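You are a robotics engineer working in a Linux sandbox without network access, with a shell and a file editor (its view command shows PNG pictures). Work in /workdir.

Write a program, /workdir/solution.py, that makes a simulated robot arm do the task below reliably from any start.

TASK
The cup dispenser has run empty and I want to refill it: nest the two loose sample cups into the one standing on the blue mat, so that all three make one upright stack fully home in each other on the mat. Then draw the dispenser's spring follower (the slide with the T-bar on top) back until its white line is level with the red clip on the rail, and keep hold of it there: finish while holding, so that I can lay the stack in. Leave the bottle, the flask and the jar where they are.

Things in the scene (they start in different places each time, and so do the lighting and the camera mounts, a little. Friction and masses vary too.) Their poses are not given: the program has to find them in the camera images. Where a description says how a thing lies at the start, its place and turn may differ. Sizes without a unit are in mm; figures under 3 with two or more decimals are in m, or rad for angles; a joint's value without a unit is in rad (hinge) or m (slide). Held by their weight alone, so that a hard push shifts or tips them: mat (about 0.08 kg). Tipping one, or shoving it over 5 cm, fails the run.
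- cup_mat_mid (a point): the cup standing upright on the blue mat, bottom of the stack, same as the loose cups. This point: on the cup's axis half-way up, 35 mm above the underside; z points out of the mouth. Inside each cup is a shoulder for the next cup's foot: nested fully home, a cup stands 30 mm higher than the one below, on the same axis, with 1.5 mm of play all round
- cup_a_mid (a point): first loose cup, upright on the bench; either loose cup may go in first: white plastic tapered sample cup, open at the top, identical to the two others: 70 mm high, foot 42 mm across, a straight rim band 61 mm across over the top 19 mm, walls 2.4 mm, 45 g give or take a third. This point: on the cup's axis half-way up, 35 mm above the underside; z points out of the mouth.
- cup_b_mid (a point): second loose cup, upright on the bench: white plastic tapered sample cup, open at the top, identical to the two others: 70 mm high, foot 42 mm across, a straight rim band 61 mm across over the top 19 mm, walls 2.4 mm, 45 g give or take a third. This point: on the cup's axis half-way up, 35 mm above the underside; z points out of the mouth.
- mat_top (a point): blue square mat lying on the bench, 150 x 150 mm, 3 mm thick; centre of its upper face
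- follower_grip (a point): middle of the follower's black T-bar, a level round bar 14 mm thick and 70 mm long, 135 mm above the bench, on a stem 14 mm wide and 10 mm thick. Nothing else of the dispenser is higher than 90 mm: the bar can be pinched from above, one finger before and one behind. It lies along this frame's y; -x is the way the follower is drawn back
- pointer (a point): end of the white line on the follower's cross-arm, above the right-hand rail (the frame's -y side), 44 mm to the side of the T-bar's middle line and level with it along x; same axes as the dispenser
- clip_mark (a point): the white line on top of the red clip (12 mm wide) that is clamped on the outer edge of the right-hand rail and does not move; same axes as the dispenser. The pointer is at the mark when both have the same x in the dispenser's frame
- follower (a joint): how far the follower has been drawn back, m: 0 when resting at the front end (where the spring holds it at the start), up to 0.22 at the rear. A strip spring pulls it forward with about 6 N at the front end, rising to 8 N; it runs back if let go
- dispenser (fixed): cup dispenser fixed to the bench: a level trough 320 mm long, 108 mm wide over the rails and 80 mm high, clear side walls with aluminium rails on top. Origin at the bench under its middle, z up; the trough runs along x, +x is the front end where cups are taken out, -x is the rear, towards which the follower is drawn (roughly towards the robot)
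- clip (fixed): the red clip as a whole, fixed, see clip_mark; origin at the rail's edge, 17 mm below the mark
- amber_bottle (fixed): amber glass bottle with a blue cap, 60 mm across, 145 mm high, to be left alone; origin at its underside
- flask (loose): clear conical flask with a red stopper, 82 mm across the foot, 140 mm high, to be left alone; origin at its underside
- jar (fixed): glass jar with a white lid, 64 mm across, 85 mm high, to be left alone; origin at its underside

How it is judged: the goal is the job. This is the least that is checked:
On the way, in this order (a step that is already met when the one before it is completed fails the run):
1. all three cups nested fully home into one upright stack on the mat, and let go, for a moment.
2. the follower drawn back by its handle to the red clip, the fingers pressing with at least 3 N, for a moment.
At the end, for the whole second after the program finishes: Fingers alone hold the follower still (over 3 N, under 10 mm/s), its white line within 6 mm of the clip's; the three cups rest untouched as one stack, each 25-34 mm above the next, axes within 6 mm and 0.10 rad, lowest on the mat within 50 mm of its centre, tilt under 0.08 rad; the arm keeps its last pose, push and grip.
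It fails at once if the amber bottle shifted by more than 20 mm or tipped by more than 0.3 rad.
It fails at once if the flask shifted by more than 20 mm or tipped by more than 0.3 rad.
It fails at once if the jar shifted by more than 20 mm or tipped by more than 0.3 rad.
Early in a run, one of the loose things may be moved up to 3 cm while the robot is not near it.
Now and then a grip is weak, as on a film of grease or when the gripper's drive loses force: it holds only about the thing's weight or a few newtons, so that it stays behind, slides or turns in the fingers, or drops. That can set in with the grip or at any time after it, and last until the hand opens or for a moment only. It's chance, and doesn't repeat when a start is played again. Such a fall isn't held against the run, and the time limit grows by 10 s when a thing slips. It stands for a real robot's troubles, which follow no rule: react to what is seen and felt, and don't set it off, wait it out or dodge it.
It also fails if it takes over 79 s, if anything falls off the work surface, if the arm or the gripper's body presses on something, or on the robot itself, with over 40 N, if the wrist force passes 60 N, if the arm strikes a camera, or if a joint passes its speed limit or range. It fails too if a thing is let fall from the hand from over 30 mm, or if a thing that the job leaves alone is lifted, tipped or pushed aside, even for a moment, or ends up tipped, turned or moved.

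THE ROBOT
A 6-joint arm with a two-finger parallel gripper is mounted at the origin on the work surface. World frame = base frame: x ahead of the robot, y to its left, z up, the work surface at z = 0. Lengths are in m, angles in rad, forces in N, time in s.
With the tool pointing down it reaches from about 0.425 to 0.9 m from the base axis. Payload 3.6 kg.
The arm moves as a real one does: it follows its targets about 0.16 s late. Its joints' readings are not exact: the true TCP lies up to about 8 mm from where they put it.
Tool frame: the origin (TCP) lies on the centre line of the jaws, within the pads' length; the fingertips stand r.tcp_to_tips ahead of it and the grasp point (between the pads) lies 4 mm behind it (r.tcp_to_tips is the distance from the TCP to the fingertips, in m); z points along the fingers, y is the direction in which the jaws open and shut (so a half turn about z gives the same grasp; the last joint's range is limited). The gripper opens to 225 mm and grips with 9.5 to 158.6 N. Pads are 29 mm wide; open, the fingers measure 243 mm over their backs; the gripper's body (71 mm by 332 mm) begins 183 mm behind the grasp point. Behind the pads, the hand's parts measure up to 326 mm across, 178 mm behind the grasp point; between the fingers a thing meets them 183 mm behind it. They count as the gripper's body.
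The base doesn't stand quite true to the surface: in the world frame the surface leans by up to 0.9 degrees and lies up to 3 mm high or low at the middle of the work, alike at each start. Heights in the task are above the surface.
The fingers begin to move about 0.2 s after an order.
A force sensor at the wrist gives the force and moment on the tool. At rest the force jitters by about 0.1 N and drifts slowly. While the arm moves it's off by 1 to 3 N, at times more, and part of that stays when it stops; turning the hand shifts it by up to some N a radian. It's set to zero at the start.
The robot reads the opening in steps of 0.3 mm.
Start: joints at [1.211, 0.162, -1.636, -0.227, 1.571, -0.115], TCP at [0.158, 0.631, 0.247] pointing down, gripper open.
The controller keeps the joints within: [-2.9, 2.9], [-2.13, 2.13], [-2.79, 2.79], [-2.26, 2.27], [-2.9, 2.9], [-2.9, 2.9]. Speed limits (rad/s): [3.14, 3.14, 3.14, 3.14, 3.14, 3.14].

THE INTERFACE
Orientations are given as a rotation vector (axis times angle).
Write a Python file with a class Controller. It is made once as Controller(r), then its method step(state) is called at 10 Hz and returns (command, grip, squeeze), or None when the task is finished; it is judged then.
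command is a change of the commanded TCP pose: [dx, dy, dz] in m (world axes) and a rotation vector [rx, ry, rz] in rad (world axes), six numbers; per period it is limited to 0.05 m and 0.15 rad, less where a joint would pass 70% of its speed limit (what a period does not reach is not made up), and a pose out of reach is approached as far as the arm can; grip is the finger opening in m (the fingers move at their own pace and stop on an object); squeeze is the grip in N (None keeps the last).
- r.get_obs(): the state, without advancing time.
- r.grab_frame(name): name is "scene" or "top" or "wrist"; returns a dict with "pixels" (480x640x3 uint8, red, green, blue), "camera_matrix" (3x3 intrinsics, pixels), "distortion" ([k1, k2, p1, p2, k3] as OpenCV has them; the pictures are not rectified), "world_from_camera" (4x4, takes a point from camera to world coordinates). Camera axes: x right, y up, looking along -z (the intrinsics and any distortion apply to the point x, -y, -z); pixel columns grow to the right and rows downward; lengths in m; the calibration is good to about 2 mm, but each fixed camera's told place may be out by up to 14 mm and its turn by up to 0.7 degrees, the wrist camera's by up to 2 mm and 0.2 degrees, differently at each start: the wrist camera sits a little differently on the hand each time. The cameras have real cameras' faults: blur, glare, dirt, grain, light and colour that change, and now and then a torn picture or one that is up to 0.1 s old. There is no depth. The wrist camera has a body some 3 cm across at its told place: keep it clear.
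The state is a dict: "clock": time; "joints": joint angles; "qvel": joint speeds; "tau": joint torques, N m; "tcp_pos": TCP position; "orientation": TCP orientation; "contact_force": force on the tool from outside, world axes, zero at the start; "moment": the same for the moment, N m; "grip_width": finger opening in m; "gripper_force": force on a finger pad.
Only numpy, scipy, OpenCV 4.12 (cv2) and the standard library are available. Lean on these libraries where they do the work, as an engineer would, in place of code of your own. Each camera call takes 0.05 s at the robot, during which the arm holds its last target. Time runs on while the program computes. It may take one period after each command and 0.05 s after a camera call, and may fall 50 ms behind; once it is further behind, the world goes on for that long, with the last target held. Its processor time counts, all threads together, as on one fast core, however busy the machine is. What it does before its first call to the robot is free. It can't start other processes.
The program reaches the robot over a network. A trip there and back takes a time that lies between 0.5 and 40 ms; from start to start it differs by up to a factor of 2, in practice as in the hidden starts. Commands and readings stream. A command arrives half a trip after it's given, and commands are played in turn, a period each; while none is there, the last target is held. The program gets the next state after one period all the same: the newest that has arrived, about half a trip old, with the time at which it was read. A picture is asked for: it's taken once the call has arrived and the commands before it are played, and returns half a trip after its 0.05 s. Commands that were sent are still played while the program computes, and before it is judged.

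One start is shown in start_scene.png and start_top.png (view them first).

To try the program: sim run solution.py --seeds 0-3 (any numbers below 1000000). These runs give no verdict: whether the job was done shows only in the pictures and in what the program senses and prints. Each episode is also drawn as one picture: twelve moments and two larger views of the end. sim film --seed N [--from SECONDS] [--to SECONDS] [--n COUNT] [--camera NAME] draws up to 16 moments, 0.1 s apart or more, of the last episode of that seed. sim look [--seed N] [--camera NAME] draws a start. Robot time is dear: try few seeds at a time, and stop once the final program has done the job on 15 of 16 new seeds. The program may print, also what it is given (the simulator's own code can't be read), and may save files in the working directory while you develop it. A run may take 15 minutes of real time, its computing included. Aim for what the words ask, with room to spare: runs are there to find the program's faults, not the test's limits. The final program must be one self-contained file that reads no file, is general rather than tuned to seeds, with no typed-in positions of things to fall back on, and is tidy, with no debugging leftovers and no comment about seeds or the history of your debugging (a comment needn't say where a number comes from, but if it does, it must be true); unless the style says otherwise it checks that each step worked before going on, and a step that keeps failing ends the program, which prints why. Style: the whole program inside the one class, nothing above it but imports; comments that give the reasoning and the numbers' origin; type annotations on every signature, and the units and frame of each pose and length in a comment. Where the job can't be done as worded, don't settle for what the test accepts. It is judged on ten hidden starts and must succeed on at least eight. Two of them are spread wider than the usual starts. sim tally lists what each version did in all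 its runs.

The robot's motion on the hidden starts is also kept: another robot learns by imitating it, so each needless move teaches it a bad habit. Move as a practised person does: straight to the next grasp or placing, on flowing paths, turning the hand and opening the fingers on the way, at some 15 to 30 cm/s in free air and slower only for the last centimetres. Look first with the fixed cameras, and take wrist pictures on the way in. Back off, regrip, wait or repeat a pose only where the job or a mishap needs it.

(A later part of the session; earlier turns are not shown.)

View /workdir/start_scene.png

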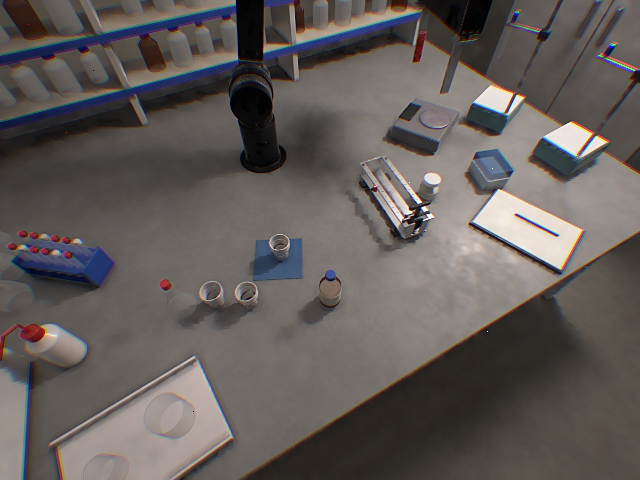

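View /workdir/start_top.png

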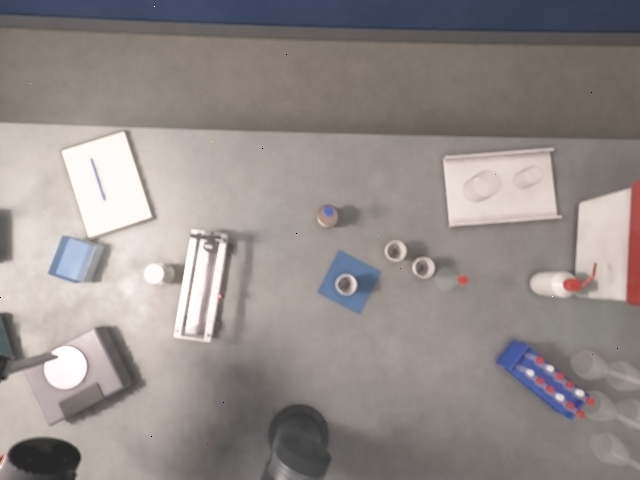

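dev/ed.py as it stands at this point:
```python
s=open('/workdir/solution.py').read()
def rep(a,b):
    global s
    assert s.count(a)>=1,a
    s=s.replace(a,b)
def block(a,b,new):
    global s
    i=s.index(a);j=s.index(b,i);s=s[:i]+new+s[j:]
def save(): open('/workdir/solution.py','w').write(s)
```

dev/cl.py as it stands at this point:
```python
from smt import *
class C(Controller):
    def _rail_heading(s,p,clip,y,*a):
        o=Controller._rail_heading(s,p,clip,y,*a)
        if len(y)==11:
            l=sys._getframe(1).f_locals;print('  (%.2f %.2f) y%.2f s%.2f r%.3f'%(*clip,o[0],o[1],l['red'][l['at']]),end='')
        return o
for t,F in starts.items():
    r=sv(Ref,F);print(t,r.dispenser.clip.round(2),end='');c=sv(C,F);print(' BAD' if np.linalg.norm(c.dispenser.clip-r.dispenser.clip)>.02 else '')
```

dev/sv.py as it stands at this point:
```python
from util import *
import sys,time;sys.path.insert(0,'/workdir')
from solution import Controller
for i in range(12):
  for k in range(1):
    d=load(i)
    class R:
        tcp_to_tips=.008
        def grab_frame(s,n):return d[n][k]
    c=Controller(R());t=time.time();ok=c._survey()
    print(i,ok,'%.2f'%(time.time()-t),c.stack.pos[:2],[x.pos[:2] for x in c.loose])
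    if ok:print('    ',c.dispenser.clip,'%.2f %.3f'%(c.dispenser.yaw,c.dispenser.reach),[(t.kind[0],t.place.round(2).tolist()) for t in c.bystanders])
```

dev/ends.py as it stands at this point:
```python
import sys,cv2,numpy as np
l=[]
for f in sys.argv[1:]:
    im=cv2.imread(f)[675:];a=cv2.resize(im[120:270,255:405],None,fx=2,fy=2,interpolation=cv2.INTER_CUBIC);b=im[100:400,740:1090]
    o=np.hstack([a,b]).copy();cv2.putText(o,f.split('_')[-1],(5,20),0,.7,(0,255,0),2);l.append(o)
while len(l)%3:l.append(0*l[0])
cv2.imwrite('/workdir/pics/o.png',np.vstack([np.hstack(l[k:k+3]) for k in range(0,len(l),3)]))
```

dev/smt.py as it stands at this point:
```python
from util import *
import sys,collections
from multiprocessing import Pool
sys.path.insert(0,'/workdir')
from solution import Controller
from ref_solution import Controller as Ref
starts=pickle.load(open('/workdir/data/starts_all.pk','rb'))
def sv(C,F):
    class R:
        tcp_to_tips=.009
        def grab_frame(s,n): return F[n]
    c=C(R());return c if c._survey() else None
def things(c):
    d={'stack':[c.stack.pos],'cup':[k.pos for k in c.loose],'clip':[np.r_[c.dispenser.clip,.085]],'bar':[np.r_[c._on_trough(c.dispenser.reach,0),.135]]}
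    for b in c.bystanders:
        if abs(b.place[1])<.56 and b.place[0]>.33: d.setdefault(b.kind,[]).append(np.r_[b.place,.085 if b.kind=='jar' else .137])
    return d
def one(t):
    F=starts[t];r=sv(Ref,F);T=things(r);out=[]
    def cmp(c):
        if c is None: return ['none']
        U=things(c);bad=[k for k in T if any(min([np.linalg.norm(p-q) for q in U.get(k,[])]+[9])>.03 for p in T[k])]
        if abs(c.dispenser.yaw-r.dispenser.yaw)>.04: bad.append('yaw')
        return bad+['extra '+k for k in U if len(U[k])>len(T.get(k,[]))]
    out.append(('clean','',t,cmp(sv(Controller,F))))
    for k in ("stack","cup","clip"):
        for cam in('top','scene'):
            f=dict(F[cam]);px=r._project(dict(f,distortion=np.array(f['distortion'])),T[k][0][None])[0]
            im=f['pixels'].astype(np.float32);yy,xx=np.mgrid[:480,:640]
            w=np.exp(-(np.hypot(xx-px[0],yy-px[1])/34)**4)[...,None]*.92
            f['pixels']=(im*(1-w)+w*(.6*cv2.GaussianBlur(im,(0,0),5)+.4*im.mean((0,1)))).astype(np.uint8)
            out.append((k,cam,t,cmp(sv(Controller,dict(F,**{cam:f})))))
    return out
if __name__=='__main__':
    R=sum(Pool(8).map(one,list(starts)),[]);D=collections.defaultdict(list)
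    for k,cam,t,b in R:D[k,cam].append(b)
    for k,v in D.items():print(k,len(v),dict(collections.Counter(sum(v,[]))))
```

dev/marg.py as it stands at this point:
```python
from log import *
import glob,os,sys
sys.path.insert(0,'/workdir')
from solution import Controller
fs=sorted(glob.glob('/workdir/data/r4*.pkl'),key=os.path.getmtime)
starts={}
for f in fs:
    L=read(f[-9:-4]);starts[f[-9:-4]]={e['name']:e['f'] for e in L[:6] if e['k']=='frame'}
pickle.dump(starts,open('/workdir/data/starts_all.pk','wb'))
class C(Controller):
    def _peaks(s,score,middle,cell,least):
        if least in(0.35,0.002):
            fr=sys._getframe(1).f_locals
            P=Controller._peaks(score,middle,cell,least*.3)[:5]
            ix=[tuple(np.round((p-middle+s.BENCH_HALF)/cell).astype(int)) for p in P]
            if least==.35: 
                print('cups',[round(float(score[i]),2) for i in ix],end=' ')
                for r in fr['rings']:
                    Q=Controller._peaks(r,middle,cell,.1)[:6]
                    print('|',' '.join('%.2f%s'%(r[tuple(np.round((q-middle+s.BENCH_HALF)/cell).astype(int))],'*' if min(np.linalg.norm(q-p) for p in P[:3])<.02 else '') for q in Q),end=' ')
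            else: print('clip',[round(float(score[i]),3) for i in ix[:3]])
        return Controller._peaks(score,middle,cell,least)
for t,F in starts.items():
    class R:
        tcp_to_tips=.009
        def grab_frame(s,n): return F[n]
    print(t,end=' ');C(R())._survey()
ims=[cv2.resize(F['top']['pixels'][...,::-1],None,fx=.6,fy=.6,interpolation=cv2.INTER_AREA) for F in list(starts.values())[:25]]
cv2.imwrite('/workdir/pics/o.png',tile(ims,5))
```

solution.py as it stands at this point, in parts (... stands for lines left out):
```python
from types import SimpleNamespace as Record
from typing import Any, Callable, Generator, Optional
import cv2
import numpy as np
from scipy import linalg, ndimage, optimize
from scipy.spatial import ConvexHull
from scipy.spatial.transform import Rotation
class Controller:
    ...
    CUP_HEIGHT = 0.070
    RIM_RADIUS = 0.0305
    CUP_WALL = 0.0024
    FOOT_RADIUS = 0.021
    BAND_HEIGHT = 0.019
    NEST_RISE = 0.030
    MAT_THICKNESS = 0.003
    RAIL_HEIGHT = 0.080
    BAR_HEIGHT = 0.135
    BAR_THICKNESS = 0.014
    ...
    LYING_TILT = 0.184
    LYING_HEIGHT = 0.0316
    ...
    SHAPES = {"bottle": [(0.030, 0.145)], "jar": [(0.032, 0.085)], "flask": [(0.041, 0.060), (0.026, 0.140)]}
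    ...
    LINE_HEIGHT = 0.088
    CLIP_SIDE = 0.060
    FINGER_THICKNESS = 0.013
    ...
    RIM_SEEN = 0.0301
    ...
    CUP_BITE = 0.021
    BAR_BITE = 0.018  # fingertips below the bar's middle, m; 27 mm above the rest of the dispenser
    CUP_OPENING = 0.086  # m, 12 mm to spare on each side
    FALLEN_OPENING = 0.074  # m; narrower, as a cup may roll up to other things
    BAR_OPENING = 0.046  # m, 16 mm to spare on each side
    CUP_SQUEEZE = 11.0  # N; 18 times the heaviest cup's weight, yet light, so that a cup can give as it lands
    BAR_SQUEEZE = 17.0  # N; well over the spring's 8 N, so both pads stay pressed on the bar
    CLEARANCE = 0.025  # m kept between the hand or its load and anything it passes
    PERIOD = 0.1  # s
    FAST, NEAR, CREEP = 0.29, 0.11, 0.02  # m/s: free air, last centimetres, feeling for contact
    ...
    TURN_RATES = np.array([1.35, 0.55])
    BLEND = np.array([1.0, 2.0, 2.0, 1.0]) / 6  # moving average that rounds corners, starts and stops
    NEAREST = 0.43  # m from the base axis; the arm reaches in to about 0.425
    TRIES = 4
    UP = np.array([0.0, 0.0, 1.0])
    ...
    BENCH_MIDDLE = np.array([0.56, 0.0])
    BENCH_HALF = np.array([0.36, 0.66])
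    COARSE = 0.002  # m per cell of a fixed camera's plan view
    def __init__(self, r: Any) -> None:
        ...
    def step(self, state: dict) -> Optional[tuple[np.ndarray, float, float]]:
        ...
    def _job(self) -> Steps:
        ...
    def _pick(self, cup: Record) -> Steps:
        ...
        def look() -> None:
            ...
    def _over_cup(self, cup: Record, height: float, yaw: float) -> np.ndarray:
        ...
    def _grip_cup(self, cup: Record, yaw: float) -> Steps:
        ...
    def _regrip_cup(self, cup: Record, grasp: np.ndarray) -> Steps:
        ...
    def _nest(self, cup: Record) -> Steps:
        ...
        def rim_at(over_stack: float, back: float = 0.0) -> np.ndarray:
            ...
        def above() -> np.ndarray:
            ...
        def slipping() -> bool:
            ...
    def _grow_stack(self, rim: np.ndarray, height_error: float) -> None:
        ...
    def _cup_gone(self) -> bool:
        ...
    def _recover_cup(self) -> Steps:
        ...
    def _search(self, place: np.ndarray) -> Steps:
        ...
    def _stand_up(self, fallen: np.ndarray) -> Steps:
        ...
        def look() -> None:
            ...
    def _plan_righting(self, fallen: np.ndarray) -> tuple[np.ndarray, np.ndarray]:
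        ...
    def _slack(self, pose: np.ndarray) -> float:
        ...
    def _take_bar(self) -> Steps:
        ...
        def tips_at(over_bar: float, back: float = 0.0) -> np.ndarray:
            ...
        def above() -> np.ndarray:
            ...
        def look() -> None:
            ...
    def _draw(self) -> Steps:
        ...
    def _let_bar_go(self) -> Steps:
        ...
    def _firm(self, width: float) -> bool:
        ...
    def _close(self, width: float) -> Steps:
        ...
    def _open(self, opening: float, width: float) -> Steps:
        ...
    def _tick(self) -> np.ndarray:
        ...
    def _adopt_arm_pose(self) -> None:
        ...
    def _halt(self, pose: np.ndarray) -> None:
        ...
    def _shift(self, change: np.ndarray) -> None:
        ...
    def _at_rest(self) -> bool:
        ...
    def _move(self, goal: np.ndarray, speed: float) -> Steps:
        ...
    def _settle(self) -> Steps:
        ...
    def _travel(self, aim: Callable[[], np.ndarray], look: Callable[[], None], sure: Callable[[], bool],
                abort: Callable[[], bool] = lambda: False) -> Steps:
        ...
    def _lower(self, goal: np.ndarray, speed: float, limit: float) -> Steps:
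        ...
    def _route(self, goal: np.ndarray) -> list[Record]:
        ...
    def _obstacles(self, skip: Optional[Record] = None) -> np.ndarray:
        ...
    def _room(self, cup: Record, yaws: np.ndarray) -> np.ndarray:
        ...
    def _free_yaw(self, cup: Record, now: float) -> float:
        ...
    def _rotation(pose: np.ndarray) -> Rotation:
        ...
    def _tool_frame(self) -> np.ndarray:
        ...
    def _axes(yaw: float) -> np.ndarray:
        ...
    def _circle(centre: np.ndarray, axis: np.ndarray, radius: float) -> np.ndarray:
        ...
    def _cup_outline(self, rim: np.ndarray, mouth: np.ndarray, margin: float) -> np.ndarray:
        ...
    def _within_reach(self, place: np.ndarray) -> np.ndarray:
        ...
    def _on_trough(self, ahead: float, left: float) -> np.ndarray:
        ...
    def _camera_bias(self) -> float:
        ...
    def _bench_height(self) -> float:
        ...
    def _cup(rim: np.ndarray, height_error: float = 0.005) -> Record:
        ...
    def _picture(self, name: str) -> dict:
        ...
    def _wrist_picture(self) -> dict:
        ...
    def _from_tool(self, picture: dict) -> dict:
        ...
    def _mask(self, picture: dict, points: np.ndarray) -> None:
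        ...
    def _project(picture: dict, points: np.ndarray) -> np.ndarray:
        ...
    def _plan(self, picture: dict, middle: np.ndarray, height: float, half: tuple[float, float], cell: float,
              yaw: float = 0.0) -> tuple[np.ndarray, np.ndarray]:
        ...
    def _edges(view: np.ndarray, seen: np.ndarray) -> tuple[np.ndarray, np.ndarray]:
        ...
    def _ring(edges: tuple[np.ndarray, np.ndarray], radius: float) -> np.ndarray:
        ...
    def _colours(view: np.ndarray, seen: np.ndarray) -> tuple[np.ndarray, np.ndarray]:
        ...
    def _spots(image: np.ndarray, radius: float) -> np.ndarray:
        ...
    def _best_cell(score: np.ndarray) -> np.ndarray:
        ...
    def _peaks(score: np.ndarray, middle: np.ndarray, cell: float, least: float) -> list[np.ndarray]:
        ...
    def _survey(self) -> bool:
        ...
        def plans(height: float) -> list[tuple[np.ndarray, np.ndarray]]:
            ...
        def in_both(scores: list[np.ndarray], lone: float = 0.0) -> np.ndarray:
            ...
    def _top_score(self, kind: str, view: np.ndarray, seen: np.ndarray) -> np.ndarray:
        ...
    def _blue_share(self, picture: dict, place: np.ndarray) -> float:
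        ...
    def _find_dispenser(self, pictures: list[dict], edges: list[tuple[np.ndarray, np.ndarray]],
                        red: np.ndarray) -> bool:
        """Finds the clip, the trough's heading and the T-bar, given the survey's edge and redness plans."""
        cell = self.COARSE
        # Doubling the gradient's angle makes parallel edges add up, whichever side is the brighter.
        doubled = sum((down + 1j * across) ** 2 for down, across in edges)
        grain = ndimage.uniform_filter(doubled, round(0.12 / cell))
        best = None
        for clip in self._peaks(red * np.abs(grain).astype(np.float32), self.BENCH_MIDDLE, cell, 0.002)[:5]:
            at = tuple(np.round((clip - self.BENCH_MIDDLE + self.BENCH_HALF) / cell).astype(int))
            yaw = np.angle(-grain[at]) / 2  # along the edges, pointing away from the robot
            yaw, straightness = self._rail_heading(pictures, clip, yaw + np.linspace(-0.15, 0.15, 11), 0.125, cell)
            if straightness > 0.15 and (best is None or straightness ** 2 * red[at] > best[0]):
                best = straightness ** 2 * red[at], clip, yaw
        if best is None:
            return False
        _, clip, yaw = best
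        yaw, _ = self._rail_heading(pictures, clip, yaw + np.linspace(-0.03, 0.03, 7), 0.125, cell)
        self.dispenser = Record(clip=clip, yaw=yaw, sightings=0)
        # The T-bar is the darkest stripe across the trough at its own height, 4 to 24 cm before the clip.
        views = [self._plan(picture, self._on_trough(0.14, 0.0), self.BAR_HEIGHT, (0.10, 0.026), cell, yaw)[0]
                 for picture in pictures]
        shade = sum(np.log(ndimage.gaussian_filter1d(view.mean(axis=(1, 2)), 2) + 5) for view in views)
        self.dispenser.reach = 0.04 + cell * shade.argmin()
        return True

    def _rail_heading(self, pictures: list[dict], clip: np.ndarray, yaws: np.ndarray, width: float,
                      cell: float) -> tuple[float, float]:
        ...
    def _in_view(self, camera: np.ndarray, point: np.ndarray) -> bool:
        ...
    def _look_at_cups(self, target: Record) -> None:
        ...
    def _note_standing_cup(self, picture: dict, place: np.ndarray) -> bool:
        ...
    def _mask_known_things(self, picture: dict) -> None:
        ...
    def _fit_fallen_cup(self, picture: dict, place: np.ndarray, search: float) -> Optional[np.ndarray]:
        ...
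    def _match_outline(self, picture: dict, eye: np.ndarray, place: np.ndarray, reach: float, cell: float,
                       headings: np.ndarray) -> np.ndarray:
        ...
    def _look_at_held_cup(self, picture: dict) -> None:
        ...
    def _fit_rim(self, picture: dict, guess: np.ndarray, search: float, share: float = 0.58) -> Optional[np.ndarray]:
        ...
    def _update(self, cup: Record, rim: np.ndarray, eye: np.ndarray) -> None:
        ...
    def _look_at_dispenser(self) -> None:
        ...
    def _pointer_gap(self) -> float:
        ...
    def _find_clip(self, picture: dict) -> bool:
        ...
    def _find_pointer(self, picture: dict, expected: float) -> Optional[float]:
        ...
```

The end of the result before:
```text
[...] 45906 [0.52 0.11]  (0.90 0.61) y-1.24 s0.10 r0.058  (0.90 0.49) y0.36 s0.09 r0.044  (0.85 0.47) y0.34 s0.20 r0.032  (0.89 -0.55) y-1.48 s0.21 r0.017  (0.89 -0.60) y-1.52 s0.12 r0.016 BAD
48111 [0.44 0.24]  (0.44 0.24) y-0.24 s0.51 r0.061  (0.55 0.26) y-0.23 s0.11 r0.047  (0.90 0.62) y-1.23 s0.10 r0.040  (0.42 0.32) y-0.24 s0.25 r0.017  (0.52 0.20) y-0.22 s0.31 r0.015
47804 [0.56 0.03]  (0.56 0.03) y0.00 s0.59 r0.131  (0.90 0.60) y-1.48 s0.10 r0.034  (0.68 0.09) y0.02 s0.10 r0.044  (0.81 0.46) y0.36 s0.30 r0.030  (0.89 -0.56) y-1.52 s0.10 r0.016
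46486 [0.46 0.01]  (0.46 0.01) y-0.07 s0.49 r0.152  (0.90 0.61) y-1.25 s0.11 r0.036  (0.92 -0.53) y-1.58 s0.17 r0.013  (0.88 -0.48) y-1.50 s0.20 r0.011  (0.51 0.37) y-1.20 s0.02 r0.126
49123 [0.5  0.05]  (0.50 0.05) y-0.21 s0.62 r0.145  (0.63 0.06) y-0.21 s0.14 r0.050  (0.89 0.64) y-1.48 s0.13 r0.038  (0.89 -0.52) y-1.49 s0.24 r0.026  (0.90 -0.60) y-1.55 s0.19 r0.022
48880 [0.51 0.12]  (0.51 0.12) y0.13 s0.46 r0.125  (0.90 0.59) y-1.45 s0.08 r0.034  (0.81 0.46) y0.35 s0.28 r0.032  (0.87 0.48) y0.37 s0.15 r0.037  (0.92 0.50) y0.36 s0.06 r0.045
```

```bash
cd /workdir/dev && cat > cl2.py <<'E'
from smt import *
ims=[]
for t in('45906','46214','47504','48111','49131','49123'):
    F=starts[t];r=sv(Ref,F)
    for cam in('top','scene'):
        f=F[cam];x,y=r._project(dict(f,distortion=np.array(f['distortion'])),np.r_[r.dispenser.clip,.085][None])[0].astype(int)
        ims.append(cv2.resize(f['pixels'][y-60:y+60,x-60:x+60,::-1],None,fx=3.5,fy=3.5,interpolation=cv2.INTER_CUBIC))
cv2.imwrite('/workdir/pics/o.png',tile(ims,4))
E
python3 cl2.py
```

View /workdir/pics/o.png

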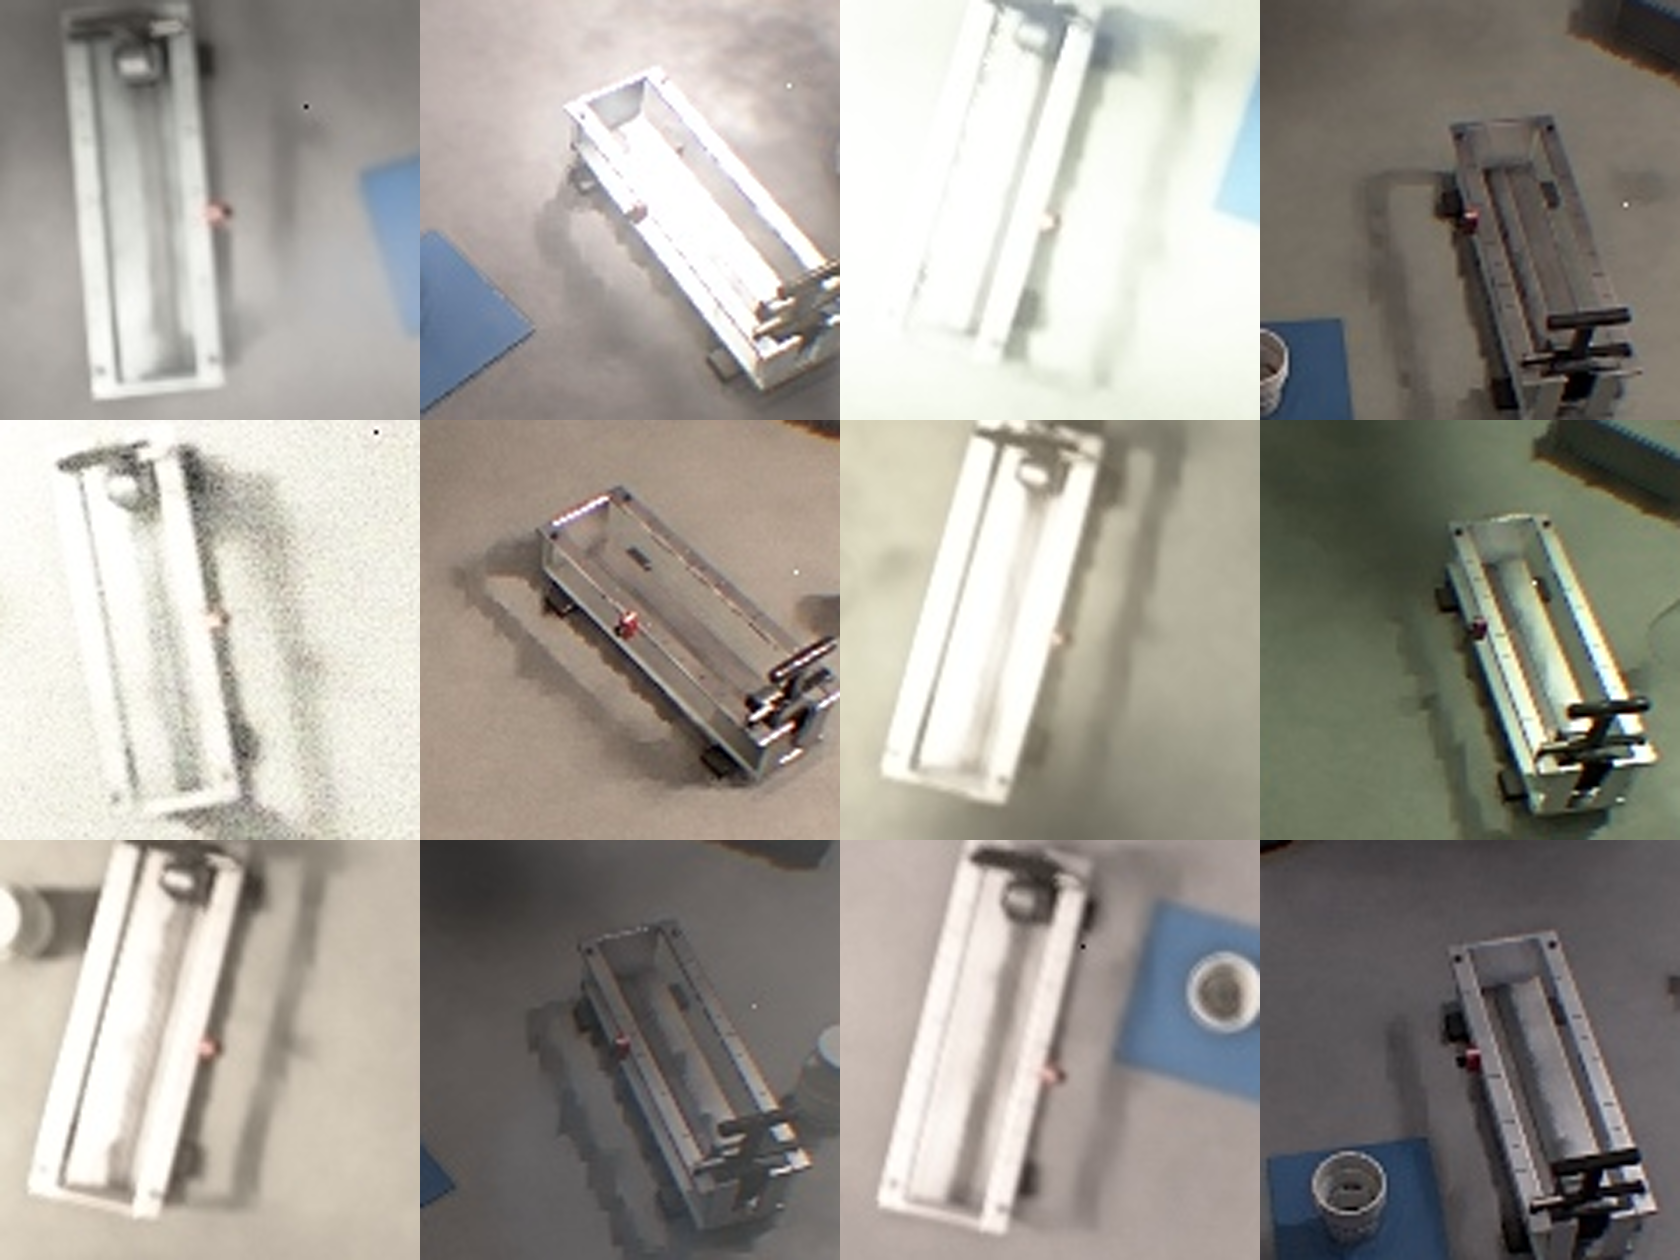

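```bash
cd /workdir/dev && cat > e7.py <<'E'
from ed import *
rep('''        best = None
        for clip in self._peaks(red * np.abs(grain).astype(np.float32), self.BENCH_MIDDLE, cell, 0.002)[:5]:
''','''        spots = self._peaks(red * np.abs(grain).astype(np.float32), self.BENCH_MIDDLE, cell, 0.002)
        best = None
        # The arm reaches 0.9 m, and the bar rests a decimetre or more beyond the clip.
        for clip in [spot for spot in spots if np.linalg.norm(spot) < 0.8][:5]:
''')
save()
E
python3 e7.py; export OMP_NUM_THREADS=1 OPENBLAS_NUM_THREADS=1; python3 cl.py | grep -E "45906|46214|47504|48111|BAD"; sed -i 's/("stack","cup","clip")/("clip",)/' smt.py smt2.py; python3 smt.py; python3 smt2.py
```

```text
46214 [0.39 0.17]  (0.40 0.17) y-0.26 s0.29 r0.047  (0.48 0.17) y-0.29 s0.13 r0.024  (0.52 0.18) y-0.28 s0.07 r0.035  (0.60 0.16) y1.41 s0.05 r0.034  (0.38 0.54) y-0.98 s0.04 r0.082
47504 [0.47 0.17]  (0.47 0.17) y0.18 s0.28 r0.082  (0.43 0.12) y0.17 s0.35 r0.033  (0.62 0.25) y-1.36 s0.04 r0.047  (0.26 0.46) y0.50 s0.28 r0.030  (0.20 0.60) y0.34 s0.02 r0.026
45906 [0.52 0.11]  (0.52 0.12) y0.09 s0.38 r0.025  (0.51 -0.46) y1.60 s0.02 r0.146  (0.47 0.63) y-0.34 s0.15 r0.026  (0.55 0.56) y-0.41 s0.06 r0.018  (0.20 0.47) y0.24 s0.12 r0.021
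48111 [0.44 0.24]  (0.44 0.24) y-0.24 s0.51 r0.061  (0.55 0.26) y-0.23 s0.11 r0.047  (0.42 0.32) y-0.24 s0.25 r0.017  (0.52 0.20) y-0.22 s0.31 r0.015  (0.54 0.33) y-0.23 s0.06 r0.026
('clean', '') 28 {}
('clip', 'top') 28 {'none': 1}
('clip', 'scene') 28 {'none': 2, 'clip': 2, 'bar': 2, 'yaw': 2}
('clean', '') 28 {}
('clip', 'top') 28 {'clip': 1, 'bar': 1, 'yaw': 1, 'none': 1}
('clip', 'scene') 28 {'clip': 3, 'bar': 3, 'yaw': 3, 'none': 5}
```

```bash
cd /workdir/dev && sed -i 's/straightness \*\* 2 \* red\[at\]/straightness * red[at]/g' ../solution.py && export OMP_NUM_THREADS=1 OPENBLAS_NUM_THREADS=1; python3 smt.py; python3 smt2.py; python3 sv.py | grep -c True; cd ..; sed -n '/def _survey/,/def _top_score/p;/def _find_dispenser/,/def _rail_heading/p' solution.py; awk 'length>120' solution.py
```

```text
('clean', '') 28 {}
('clip', 'top') 28 {'none': 1}
('clip', 'scene') 28 {'none': 2, 'clip': 2, 'bar': 2, 'yaw': 2}
('clean', '') 28 {}
('clip', 'top') 28 {'none': 1}
('clip', 'scene') 28 {'clip': 5, 'bar': 5, 'yaw': 5, 'none': 5}
12
    def _survey(self) -> bool:
        """Finds everything to within about 2 cm in the two fixed cameras. Returns whether it did."""
        pictures = [self._picture("top"), self._picture("scene")]
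        cell, middle = self.COARSE, self.BENCH_MIDDLE

        def plans(height: float) -> list[tuple[np.ndarray, np.ndarray]]:
            return [self._plan(picture, middle, height, self.BENCH_HALF, cell) for picture in pictures]

        def in_both(scores: list[np.ndarray], lone: float = 0.0) -> np.ndarray:
            # Only what really lies at the plan's height falls on the same place in both views. As dirt or
            # a bottle may hide a thing from one camera, a share `lone` of the score needs just one view.
            top, scene = (cv2.GaussianBlur(cv2.dilate(np.maximum(s, 0), np.ones((7, 7))), (0, 0), 2) for s in scores)
            return (1 - lone) * np.sqrt(top * scene) + lone * (top + scene) / 2

        # A cup is a ring that darkens outwards and inwards. From above the dark inside starts at a
        # radius of 20 mm, seen from the side at 25 mm.
        rings = []
        for plan, inside in zip(plans(self.CUP_HEIGHT), (0.020, 0.025)):
            edges = self._edges(*plan)
            outer, inner = -self._ring(edges, 0.0325 / cell), self._ring(edges, inside / cell)
            rings.append(np.sqrt(np.maximum(outer, 0) * np.maximum(inner, 0)))
        # 14 mm and 0.7 degrees put each view out by up to 3 cm: shift both to where the cups coincide.
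        match = cv2.matchTemplate(rings[1] ** 3, rings[0][32:-32, 32:-32] ** 3, cv2.TM_CCORR)
        apart = self._best_cell(match)
        for k, part in enumerate((0.5, -0.5)):
            rings[k] = ndimage.shift(rings[k], part * apart, order=0)
            pictures[k]["world_from_camera"][:2, 3] += part * apart * cell
        # In test pictures a cup scored over 0.5 in each view, and clutter up to 0.3 on their average.
        cups = self._peaks(in_both(rings, 1.0), middle, cell, 0.3)[:3]
        if len(cups) < 3:
            return False
        around = [sum(self._blue_share(picture, cup) for picture in pictures) for cup in cups]
        self.stack = self._cup(np.r_[cups.pop(int(np.argmax(around))), self.CUP_HEIGHT + self.MAT_THICKNESS])
        # The nearer cup goes first, so that the other need not be carried over it.
        cups.sort(key=lambda cup: np.linalg.norm(cup - self.stack.pos[:2]))
        self.loose = [self._cup(np.r_[cup, self.CUP_HEIGHT]) for cup in cups]
        self.cup_spots = cups

        low = plans(0.085)  # the jar's lid and the clip
        edges = [self._edges(*plan) for plan in low]
        red = in_both([self._spots(self._colours(*plan)[0], 0.007 / cell) for plan in low], 0.5)
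        if max(around) < 0.3 or not self._find_dispenser(pictures, edges, red):
            return False

        known = [cup.pos[:2] for cup in [self.stack, *self.loose]]
        known += [self._on_trough(self.dispenser.reach - back, 0.0) for back in np.linspace(0.0, 0.28, 15)]
        # Look-alikes among the clutter are kept, since an obstacle too many does no harm.
        self.bystanders = []
        high = plans(0.137)
        for kind, views, least, most in (("flask", high, 0.08, 3), ("bottle", high, 0.1, 3), ("jar", low, 0.3, 1)):
            places = self._peaks(in_both([self._top_score(kind, *view) for view in views]), middle, cell, least)
            places = [place for place in places if np.linalg.norm(known - place, axis=1).min() > 0.06]
            self.bystanders += [Record(kind=kind, place=place) for place in places[:most]]
        return True

    def _top_score(self, kind: str, view: np.ndarray, seen: np.ndarray) -> np.ndarray:
    def _find_dispenser(self, pictures: list[dict], edges: list[tuple[np.ndarray, np.ndarray]],
                        red: np.ndarray) -> bool:
        """Finds the clip, the trough's heading and the T-bar, given the survey's edge and redness plans."""
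        cell = self.COARSE
        # Doubling the gradient's angle makes parallel edges add up, whichever side is the brighter.
        doubled = sum((down + 1j * across) ** 2 for down, across in edges)
        grain = ndimage.uniform_filter(doubled, round(0.12 / cell))
        spots = self._peaks(red * np.abs(grain).astype(np.float32), self.BENCH_MIDDLE, cell, 0.002)
        best = None
        # The arm reaches 0.9 m, and the bar rests a decimetre or more beyond the clip.
        for clip in [spot for spot in spots if np.linalg.norm(spot) < 0.8][:5]:
            at = tuple(np.round((clip - self.BENCH_MIDDLE + self.BENCH_HALF) / cell).astype(int))
            yaw = np.angle(-grain[at]) / 2  # along the edges, pointing away from the robot
            yaw, straightness = self._rail_heading(pictures, clip, yaw + np.linspace(-0.15, 0.15, 11), 0.125, cell)
            if straightness > 0.15 and (best is None or straightness * red[at] > best[0]):
                best = straightness * red[at], clip, yaw
        if best is None:
            return False
        _, clip, yaw = best
        yaw, _ = self._rail_heading(pictures, clip, yaw + np.linspace(-0.03, 0.03, 7), 0.125, cell)
        self.dispenser = Record(clip=clip, yaw=yaw, sightings=0)
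        # The T-bar is the darkest stripe across the trough at its own height, 4 to 24 cm before the clip.
        views = [self._plan(picture, self._on_trough(0.14, 0.0), self.BAR_HEIGHT, (0.10, 0.026), cell, yaw)[0]
                 for picture in pictures]
        shade = sum(np.log(ndimage.gaussian_filter1d(view.mean(axis=(1, 2)), 2) + 5) for view in views)
        self.dispenser.reach = 0.04 + cell * shade.argmin()
        return True

    def _rail_heading(self, pictures: list[dict], clip: np.ndarray, yaws: np.ndarray, width: float,
```

```bash
cd /workdir/dev && sed -i 's/least in(0.35,0.002)/least in(0.3,) and "rings" in sys._getframe(1).f_locals and "low" not in sys._getframe(1).f_locals/; s/least==.35/least==.3/; s/^    print(t,end=. .);C(R())._survey()/    print(t,end=" ");c=C(R());c._survey();print([(b.kind[0],*b.place.round(2).tolist()) for b in c.bystanders if b.place[0]>.33])/' marg.py; python3 marg.py | sed 's/|.*|[^[]*//'
```

```text
48313 cups [0.72, 0.69, 0.65, 0.25, 0.23] [('f', 0.43, 0.47), ('b', 0.71, -0.03), ('j', 0.53, -0.43)]
48593 cups [0.74, 0.71, 0.7, 0.25, 0.25] [('f', 0.59, 0.4), ('b', 0.73, -0.01), ('j', 0.4, -0.48)]
45826 cups [0.78, 0.73, 0.71, 0.23, 0.21] [('f', 0.46, -0.52), ('b', 0.7, -0.02), ('j', 0.52, 0.4)]
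47383 cups [0.72, 0.7, 0.67, 0.22, 0.18] [('f', 0.46, 0.39), ('b', 0.71, -0.02), ('j', 0.47, -0.49)]
45556 cups [0.75, 0.72, 0.68, 0.27, 0.26] [('f', 0.56, -0.37), ('b', 0.73, -0.01), ('j', 0.42, 0.49)]
47516 cups [0.76, 0.72, 0.72, 0.29, 0.21] [('f', 0.51, -0.44), ('b', 0.73, -0.0), ('j', 0.5, 0.5)]
46979 cups [0.71, 0.69, 0.67, 0.24, 0.22] [('f', 0.59, 0.38), ('b', 0.72, -0.11), ('j', 0.46, -0.42)]
45051 cups [0.75, 0.75, 0.72, 0.25, 0.24] [('f', 0.44, -0.51), ('b', 0.71, -0.1), ('j', 0.41, 0.41)]
49331 cups [0.59, 0.56, 0.55, 0.23, 0.18] [('f', 0.52, 0.37), ('b', 0.81, -0.03), ('j', 0.41, -0.44)]
49145 cups [0.75, 0.74, 0.71, 0.26, 0.2] [('f', 0.49, -0.48), ('b', 0.76, -0.17), ('j', 0.48, 0.39)]
46214 cups [0.78, 0.75, 0.73, 0.2, 0.18] [('b', 0.68, 0.0), ('j', 0.49, -0.5)]
49698 cups [0.79, 0.7, 0.69, 0.26, 0.25] [('f', 0.6, 0.41), ('b', 0.71, -0.19), ('j', 0.46, -0.47)]
47504 cups [0.69, 0.67, 0.64, 0.24, 0.23] [('f', 0.55, -0.54), ('b', 0.71, -0.18), ('j', 0.53, 0.47)]
49372 cups [0.69, 0.64, 0.64, 0.24, 0.18] [('f', 0.54, 0.47), ('b', 0.72, -0.04), ('j', 0.54, -0.51)]
48967 cups [0.7, 0.64, 0.64, 0.24, 0.23] [('f', 0.52, -0.4), ('b', 0.72, -0.08), ('j', 0.53, 0.49)]
47138 cups [0.76, 0.68, 0.68, 0.24, 0.23] [('f', 0.45, -0.42), ('b', 0.78, -0.14), ('j', 0.43, 0.44)]
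49322 cups [0.79, 0.76, 0.68, 0.24, 0.24] [('f', 0.46, -0.46), ('b', 0.79, -0.07), ('j', 0.48, 0.43)]
46467 cups [0.68, 0.64, 0.62, 0.24, 0.2] [('f', 0.51, 0.49), ('b', 0.72, -0.03), ('j', 0.47, -0.56)]
48259 cups [0.79, 0.75, 0.73, 0.28, 0.22] [('f', 0.51, -0.52), ('b', 0.76, -0.13), ('j', 0.44, 0.39)]
49211 cups [0.76, 0.72, 0.69, 0.22, 0.21] [('f', 0.54, -0.55), ('b', 0.73, -0.11), ('j', 0.37, 0.3)]
49728 cups [0.75, 0.75, 0.74, 0.29, 0.25] [('f', 0.4, -0.48), ('b', 0.69, -0.09), ('j', 0.46, 0.34)]
49131 cups [0.75, 0.74, 0.74, 0.26, 0.24] [('f', 0.48, -0.49), ('b', 0.65, -0.25), ('j', 0.6, 0.4)]
45906 cups [0.7, 0.67, 0.61, 0.28, 0.23] [('f', 0.52, -0.45), ('b', 0.74, -0.12), ('j', 0.51, 0.38)]
48111 cups [0.77, 0.74, 0.73, 0.26, 0.26] [('f', 0.48, 0.47), ('b', 0.76, -0.22), ('j', 0.45, -0.43)]
47804 cups [0.78, 0.77, 0.76, 0.26, 0.26] [('f', 0.5, 0.42), ('b', 0.73, -0.14), ('j', 0.57, -0.41)]
46486 cups [0.7, 0.65, 0.65, 0.22, 0.2] [('f', 0.52, 0.35), ('b', 0.73, -0.19), ('j', 0.45, -0.41)]
49123 cups [0.77, 0.74, 0.73, 0.23, 0.23] [('f', 0.53, -0.44), ('b', 0.79, -0.04), ('j', 0.45, 0.37)]
48880 cups [0.79, 0.75, 0.75, 0.27, 0.23] [('f', 0.48, -0.44), ('b', 0.74, -0.11), ('j', 0.43, 0.38)]
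```

```bash
cd /workdir && sim run solution.py --seeds 200-207 | grep -v drawn
```

```text
seed 200: ran (22.86 s, 0.15 s of it while the program computed)
  peaks (forces smoothed over 0.04 s; joint_speed as a share of its limit): {'wrist_N': 24.08, 'joint_speed': 0.54}
  printed:
    Done: the cups are stacked and the follower is held at the clip.
seed 201: ran (21.92 s, 0.26 s of it while the program computed)
  peaks (forces smoothed over 0.04 s; joint_speed as a share of its limit): {'wrist_N': 23.25, 'joint_speed': 0.47}
  printed:
    Done: the cups are stacked and the follower is held at the clip.
seed 202: ran (22.38 s, 0.15 s of it while the program computed)
  peaks (forces smoothed over 0.04 s; joint_speed as a share of its limit): {'wrist_N': 24.96, 'joint_speed': 0.44}
  printed:
    Done: the cups are stacked and the follower is held at the clip.
seed 203: ran (21.79 s, 0.31 s of it while the program computed)
  peaks (forces smoothed over 0.04 s; joint_speed as a share of its limit): {'wrist_N': 24.56, 'joint_speed': 0.5}
  printed:
    Done: the cups are stacked and the follower is held at the clip.
seed 204: ran (24.59 s, 0.2 s of it while the program computed)
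  peaks (forces smoothed over 0.04 s; joint_speed as a share of its limit): {'wrist_N': 22.3, 'joint_speed': 0.48}
  printed:
    Done: the cups are stacked and the follower is held at the clip.
seed 205: ran (23.97 s, 0.19 s of it while the program computed)
  peaks (forces smoothed over 0.04 s; joint_speed as a share of its limit): {'wrist_N': 24.15, 'joint_speed': 0.5}
  printed:
    Done: the cups are stacked and the follower is held at the clip.
seed 206: ran (22.41 s, 0.19 s of it while the program computed)
  peaks (forces smoothed over 0.04 s; joint_speed as a share of its limit): {'wrist_N': 24.78, 'joint_speed': 0.52}
  printed:
    Done: the cups are stacked and the follower is held at the clip.
seed 207: ran (24.82 s, 0.09 s of it while the program computed)
  peaks (forces smoothed over 0.04 s; joint_speed as a share of its limit): {'wrist_N': 24.19, 'joint_speed': 0.51}
  printed:
    Done: the cups are stacked and the follower is held at the clip.
8 run
```

```bash
cd /workdir && sim run solution.py --seeds 208-215 | grep -v drawn; python3 dev/ends.py $(ls pics/film_*_2[01][0-9].png); sim tally | tail -6
```

View /workdir/pics/o.png

```text
seed 208: ran (24.97 s, 0.26 s of it while the program computed)
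  peaks (forces smoothed over 0.04 s; joint_speed as a share of its limit): {'wrist_N': 24.72, 'joint_speed': 0.54}
  printed:
    The grip on the cup has weakened: gripping again.
    Done: the cups are stacked and the follower is held at the clip.
seed 209: ran (22.08 s, 0.21 s of it while the program computed)
  peaks (forces smoothed over 0.04 s; joint_speed as a share of its limit): {'wrist_N': 23.11, 'joint_speed': 0.5}
  printed:
    Done: the cups are stacked and the follower is held at the clip.
seed 210: ran (22.97 s, 0.24 s of it while the program computed)
  peaks (forces smoothed over 0.04 s; joint_speed as a share of its limit): {'wrist_N': 23.63, 'joint_speed': 0.55}
  printed:
    Done: the cups are stacked and the follower is held at the clip.
seed 211: ran (23.64 s, 0.19 s of it while the program computed)
  peaks (forces smoothed over 0.04 s; joint_speed as a share of its limit): {'wrist_N': 25.33, 'joint_speed': 0.51}
  printed:
    Done: the cups are stacked and the follower is held at the clip.
seed 212: ran (22.46 s, 0.18 s of it while the program computed)
  peaks (forces smoothed over 0.04 s; joint_speed as a share of its limit): {'wrist_N': 24.43, 'joint_speed': 0.52}
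  printed:
    Done: the cups are stacked and the follower is held at the clip.
seed 213: ran (22.72 s, 0.2 s of it while the program computed)
  peaks (forces smoothed over 0.04 s; joint_speed as a share of its limit): {'wrist_N': 23.81, 'joint_speed': 0.54}
  printed:
    Done: the cups are stacked and the follower is held at the clip.
seed 214: ran (23.65 s, 0.08 s of it while the program computed)
  peaks (forces smoothed over 0.04 s; joint_speed as a share of its limit): {'wrist_N': 22.93, 'joint_speed': 0.48}
  printed:
    Done: the cups are stacked and the follower is held at the clip.
seed 215: ran (22.02 s, 0.07 s of it while the program computed)
  peaks (forces smoothed over 0.04 s; joint_speed as a share of its limit): {'wrist_N': 22.55, 'joint_speed': 0.52}
  printed:
    Done: the cups are stacked and the follower is held at the clip.
8 run
version 15, solution.py: 8 runs, on seeds 100-107; peak wrist force 26 N, highest fall 0 mm, largest shift of a thing to be left alone 0 mm
version 16, dev/logged.py: 1 runs, on seeds 104; peak wrist force 24 N, highest fall 0 mm, largest shift of a thing to be left alone 0 mm
version 17, dev/logged.py: 1 runs, on seeds 104; peak wrist force 24 N, highest fall 0 mm, largest shift of a thing to be left alone 0 mm
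version 18, dev/logged.py: 1 runs, on seeds 26; peak wrist force 21 N, highest fall 0 mm, largest shift of a thing to be left alone 0 mm
version 19, dev/logged.py: 1 runs, on seeds 26; peak wrist force 24 N, highest fall 0 mm, largest shift of a thing to be left alone 0 mm
version 20, solution.py as it stands: 16 runs, on seeds 200-215; peak wrist force 25 N, highest fall 0 mm, largest shift of a thing to be left alone 0 mm
```

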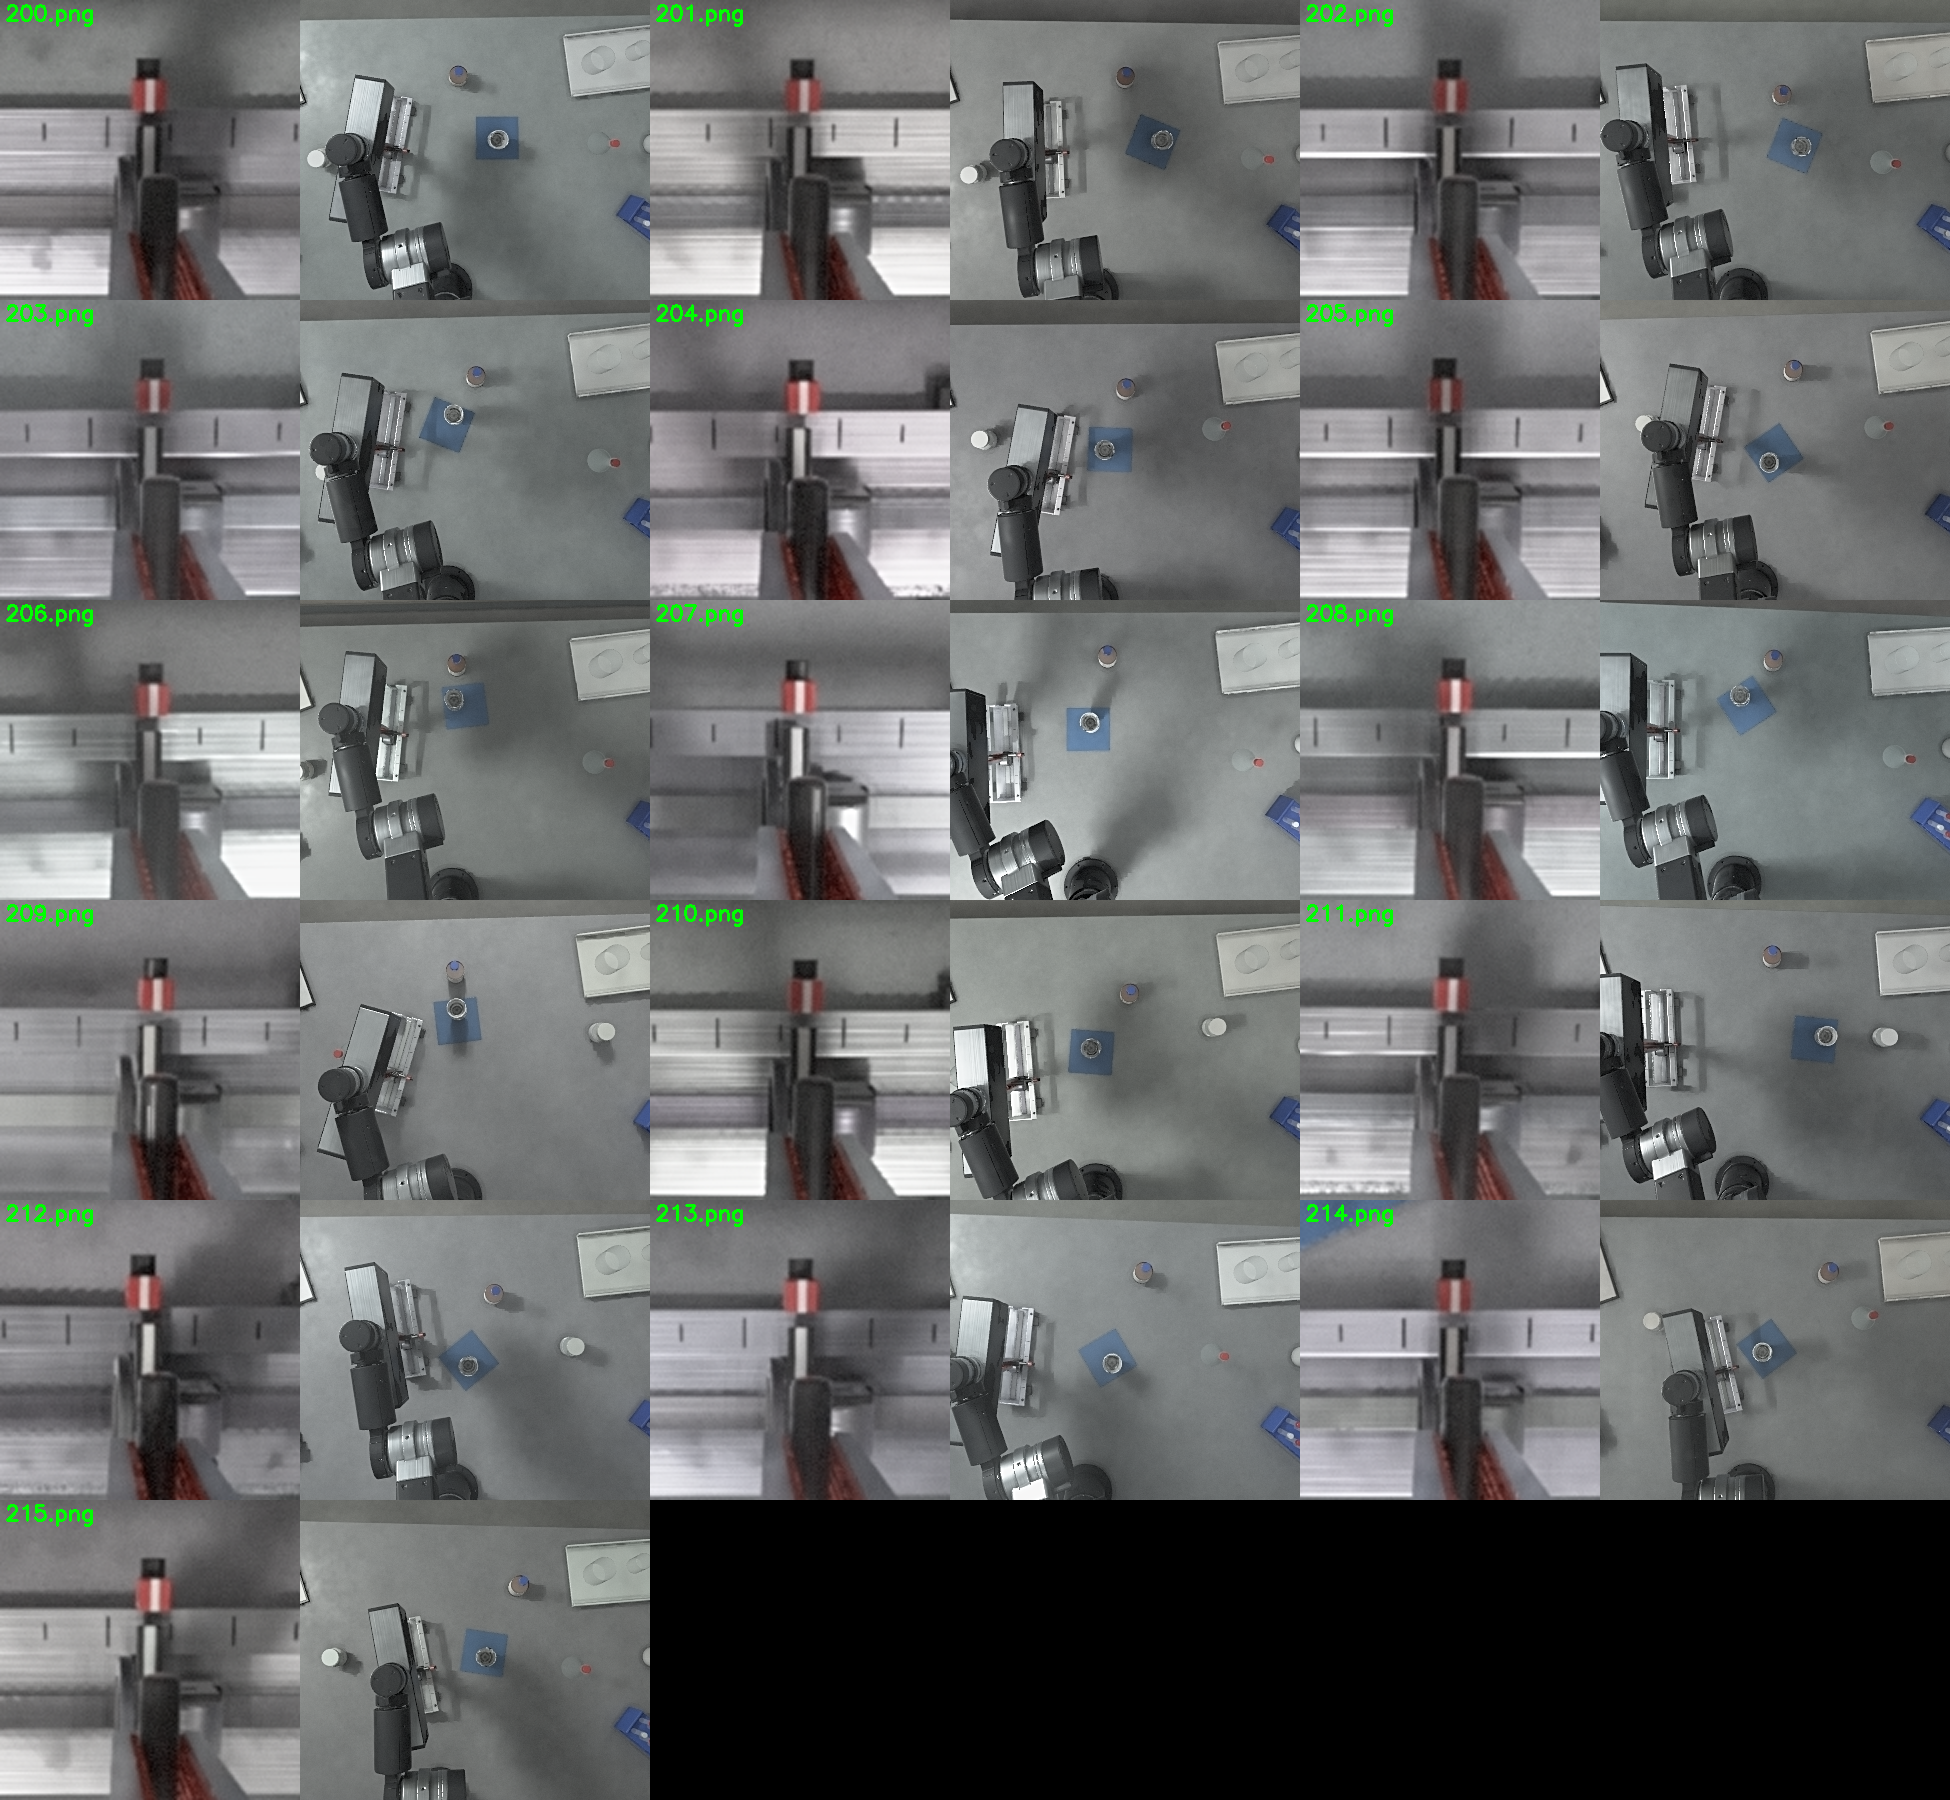

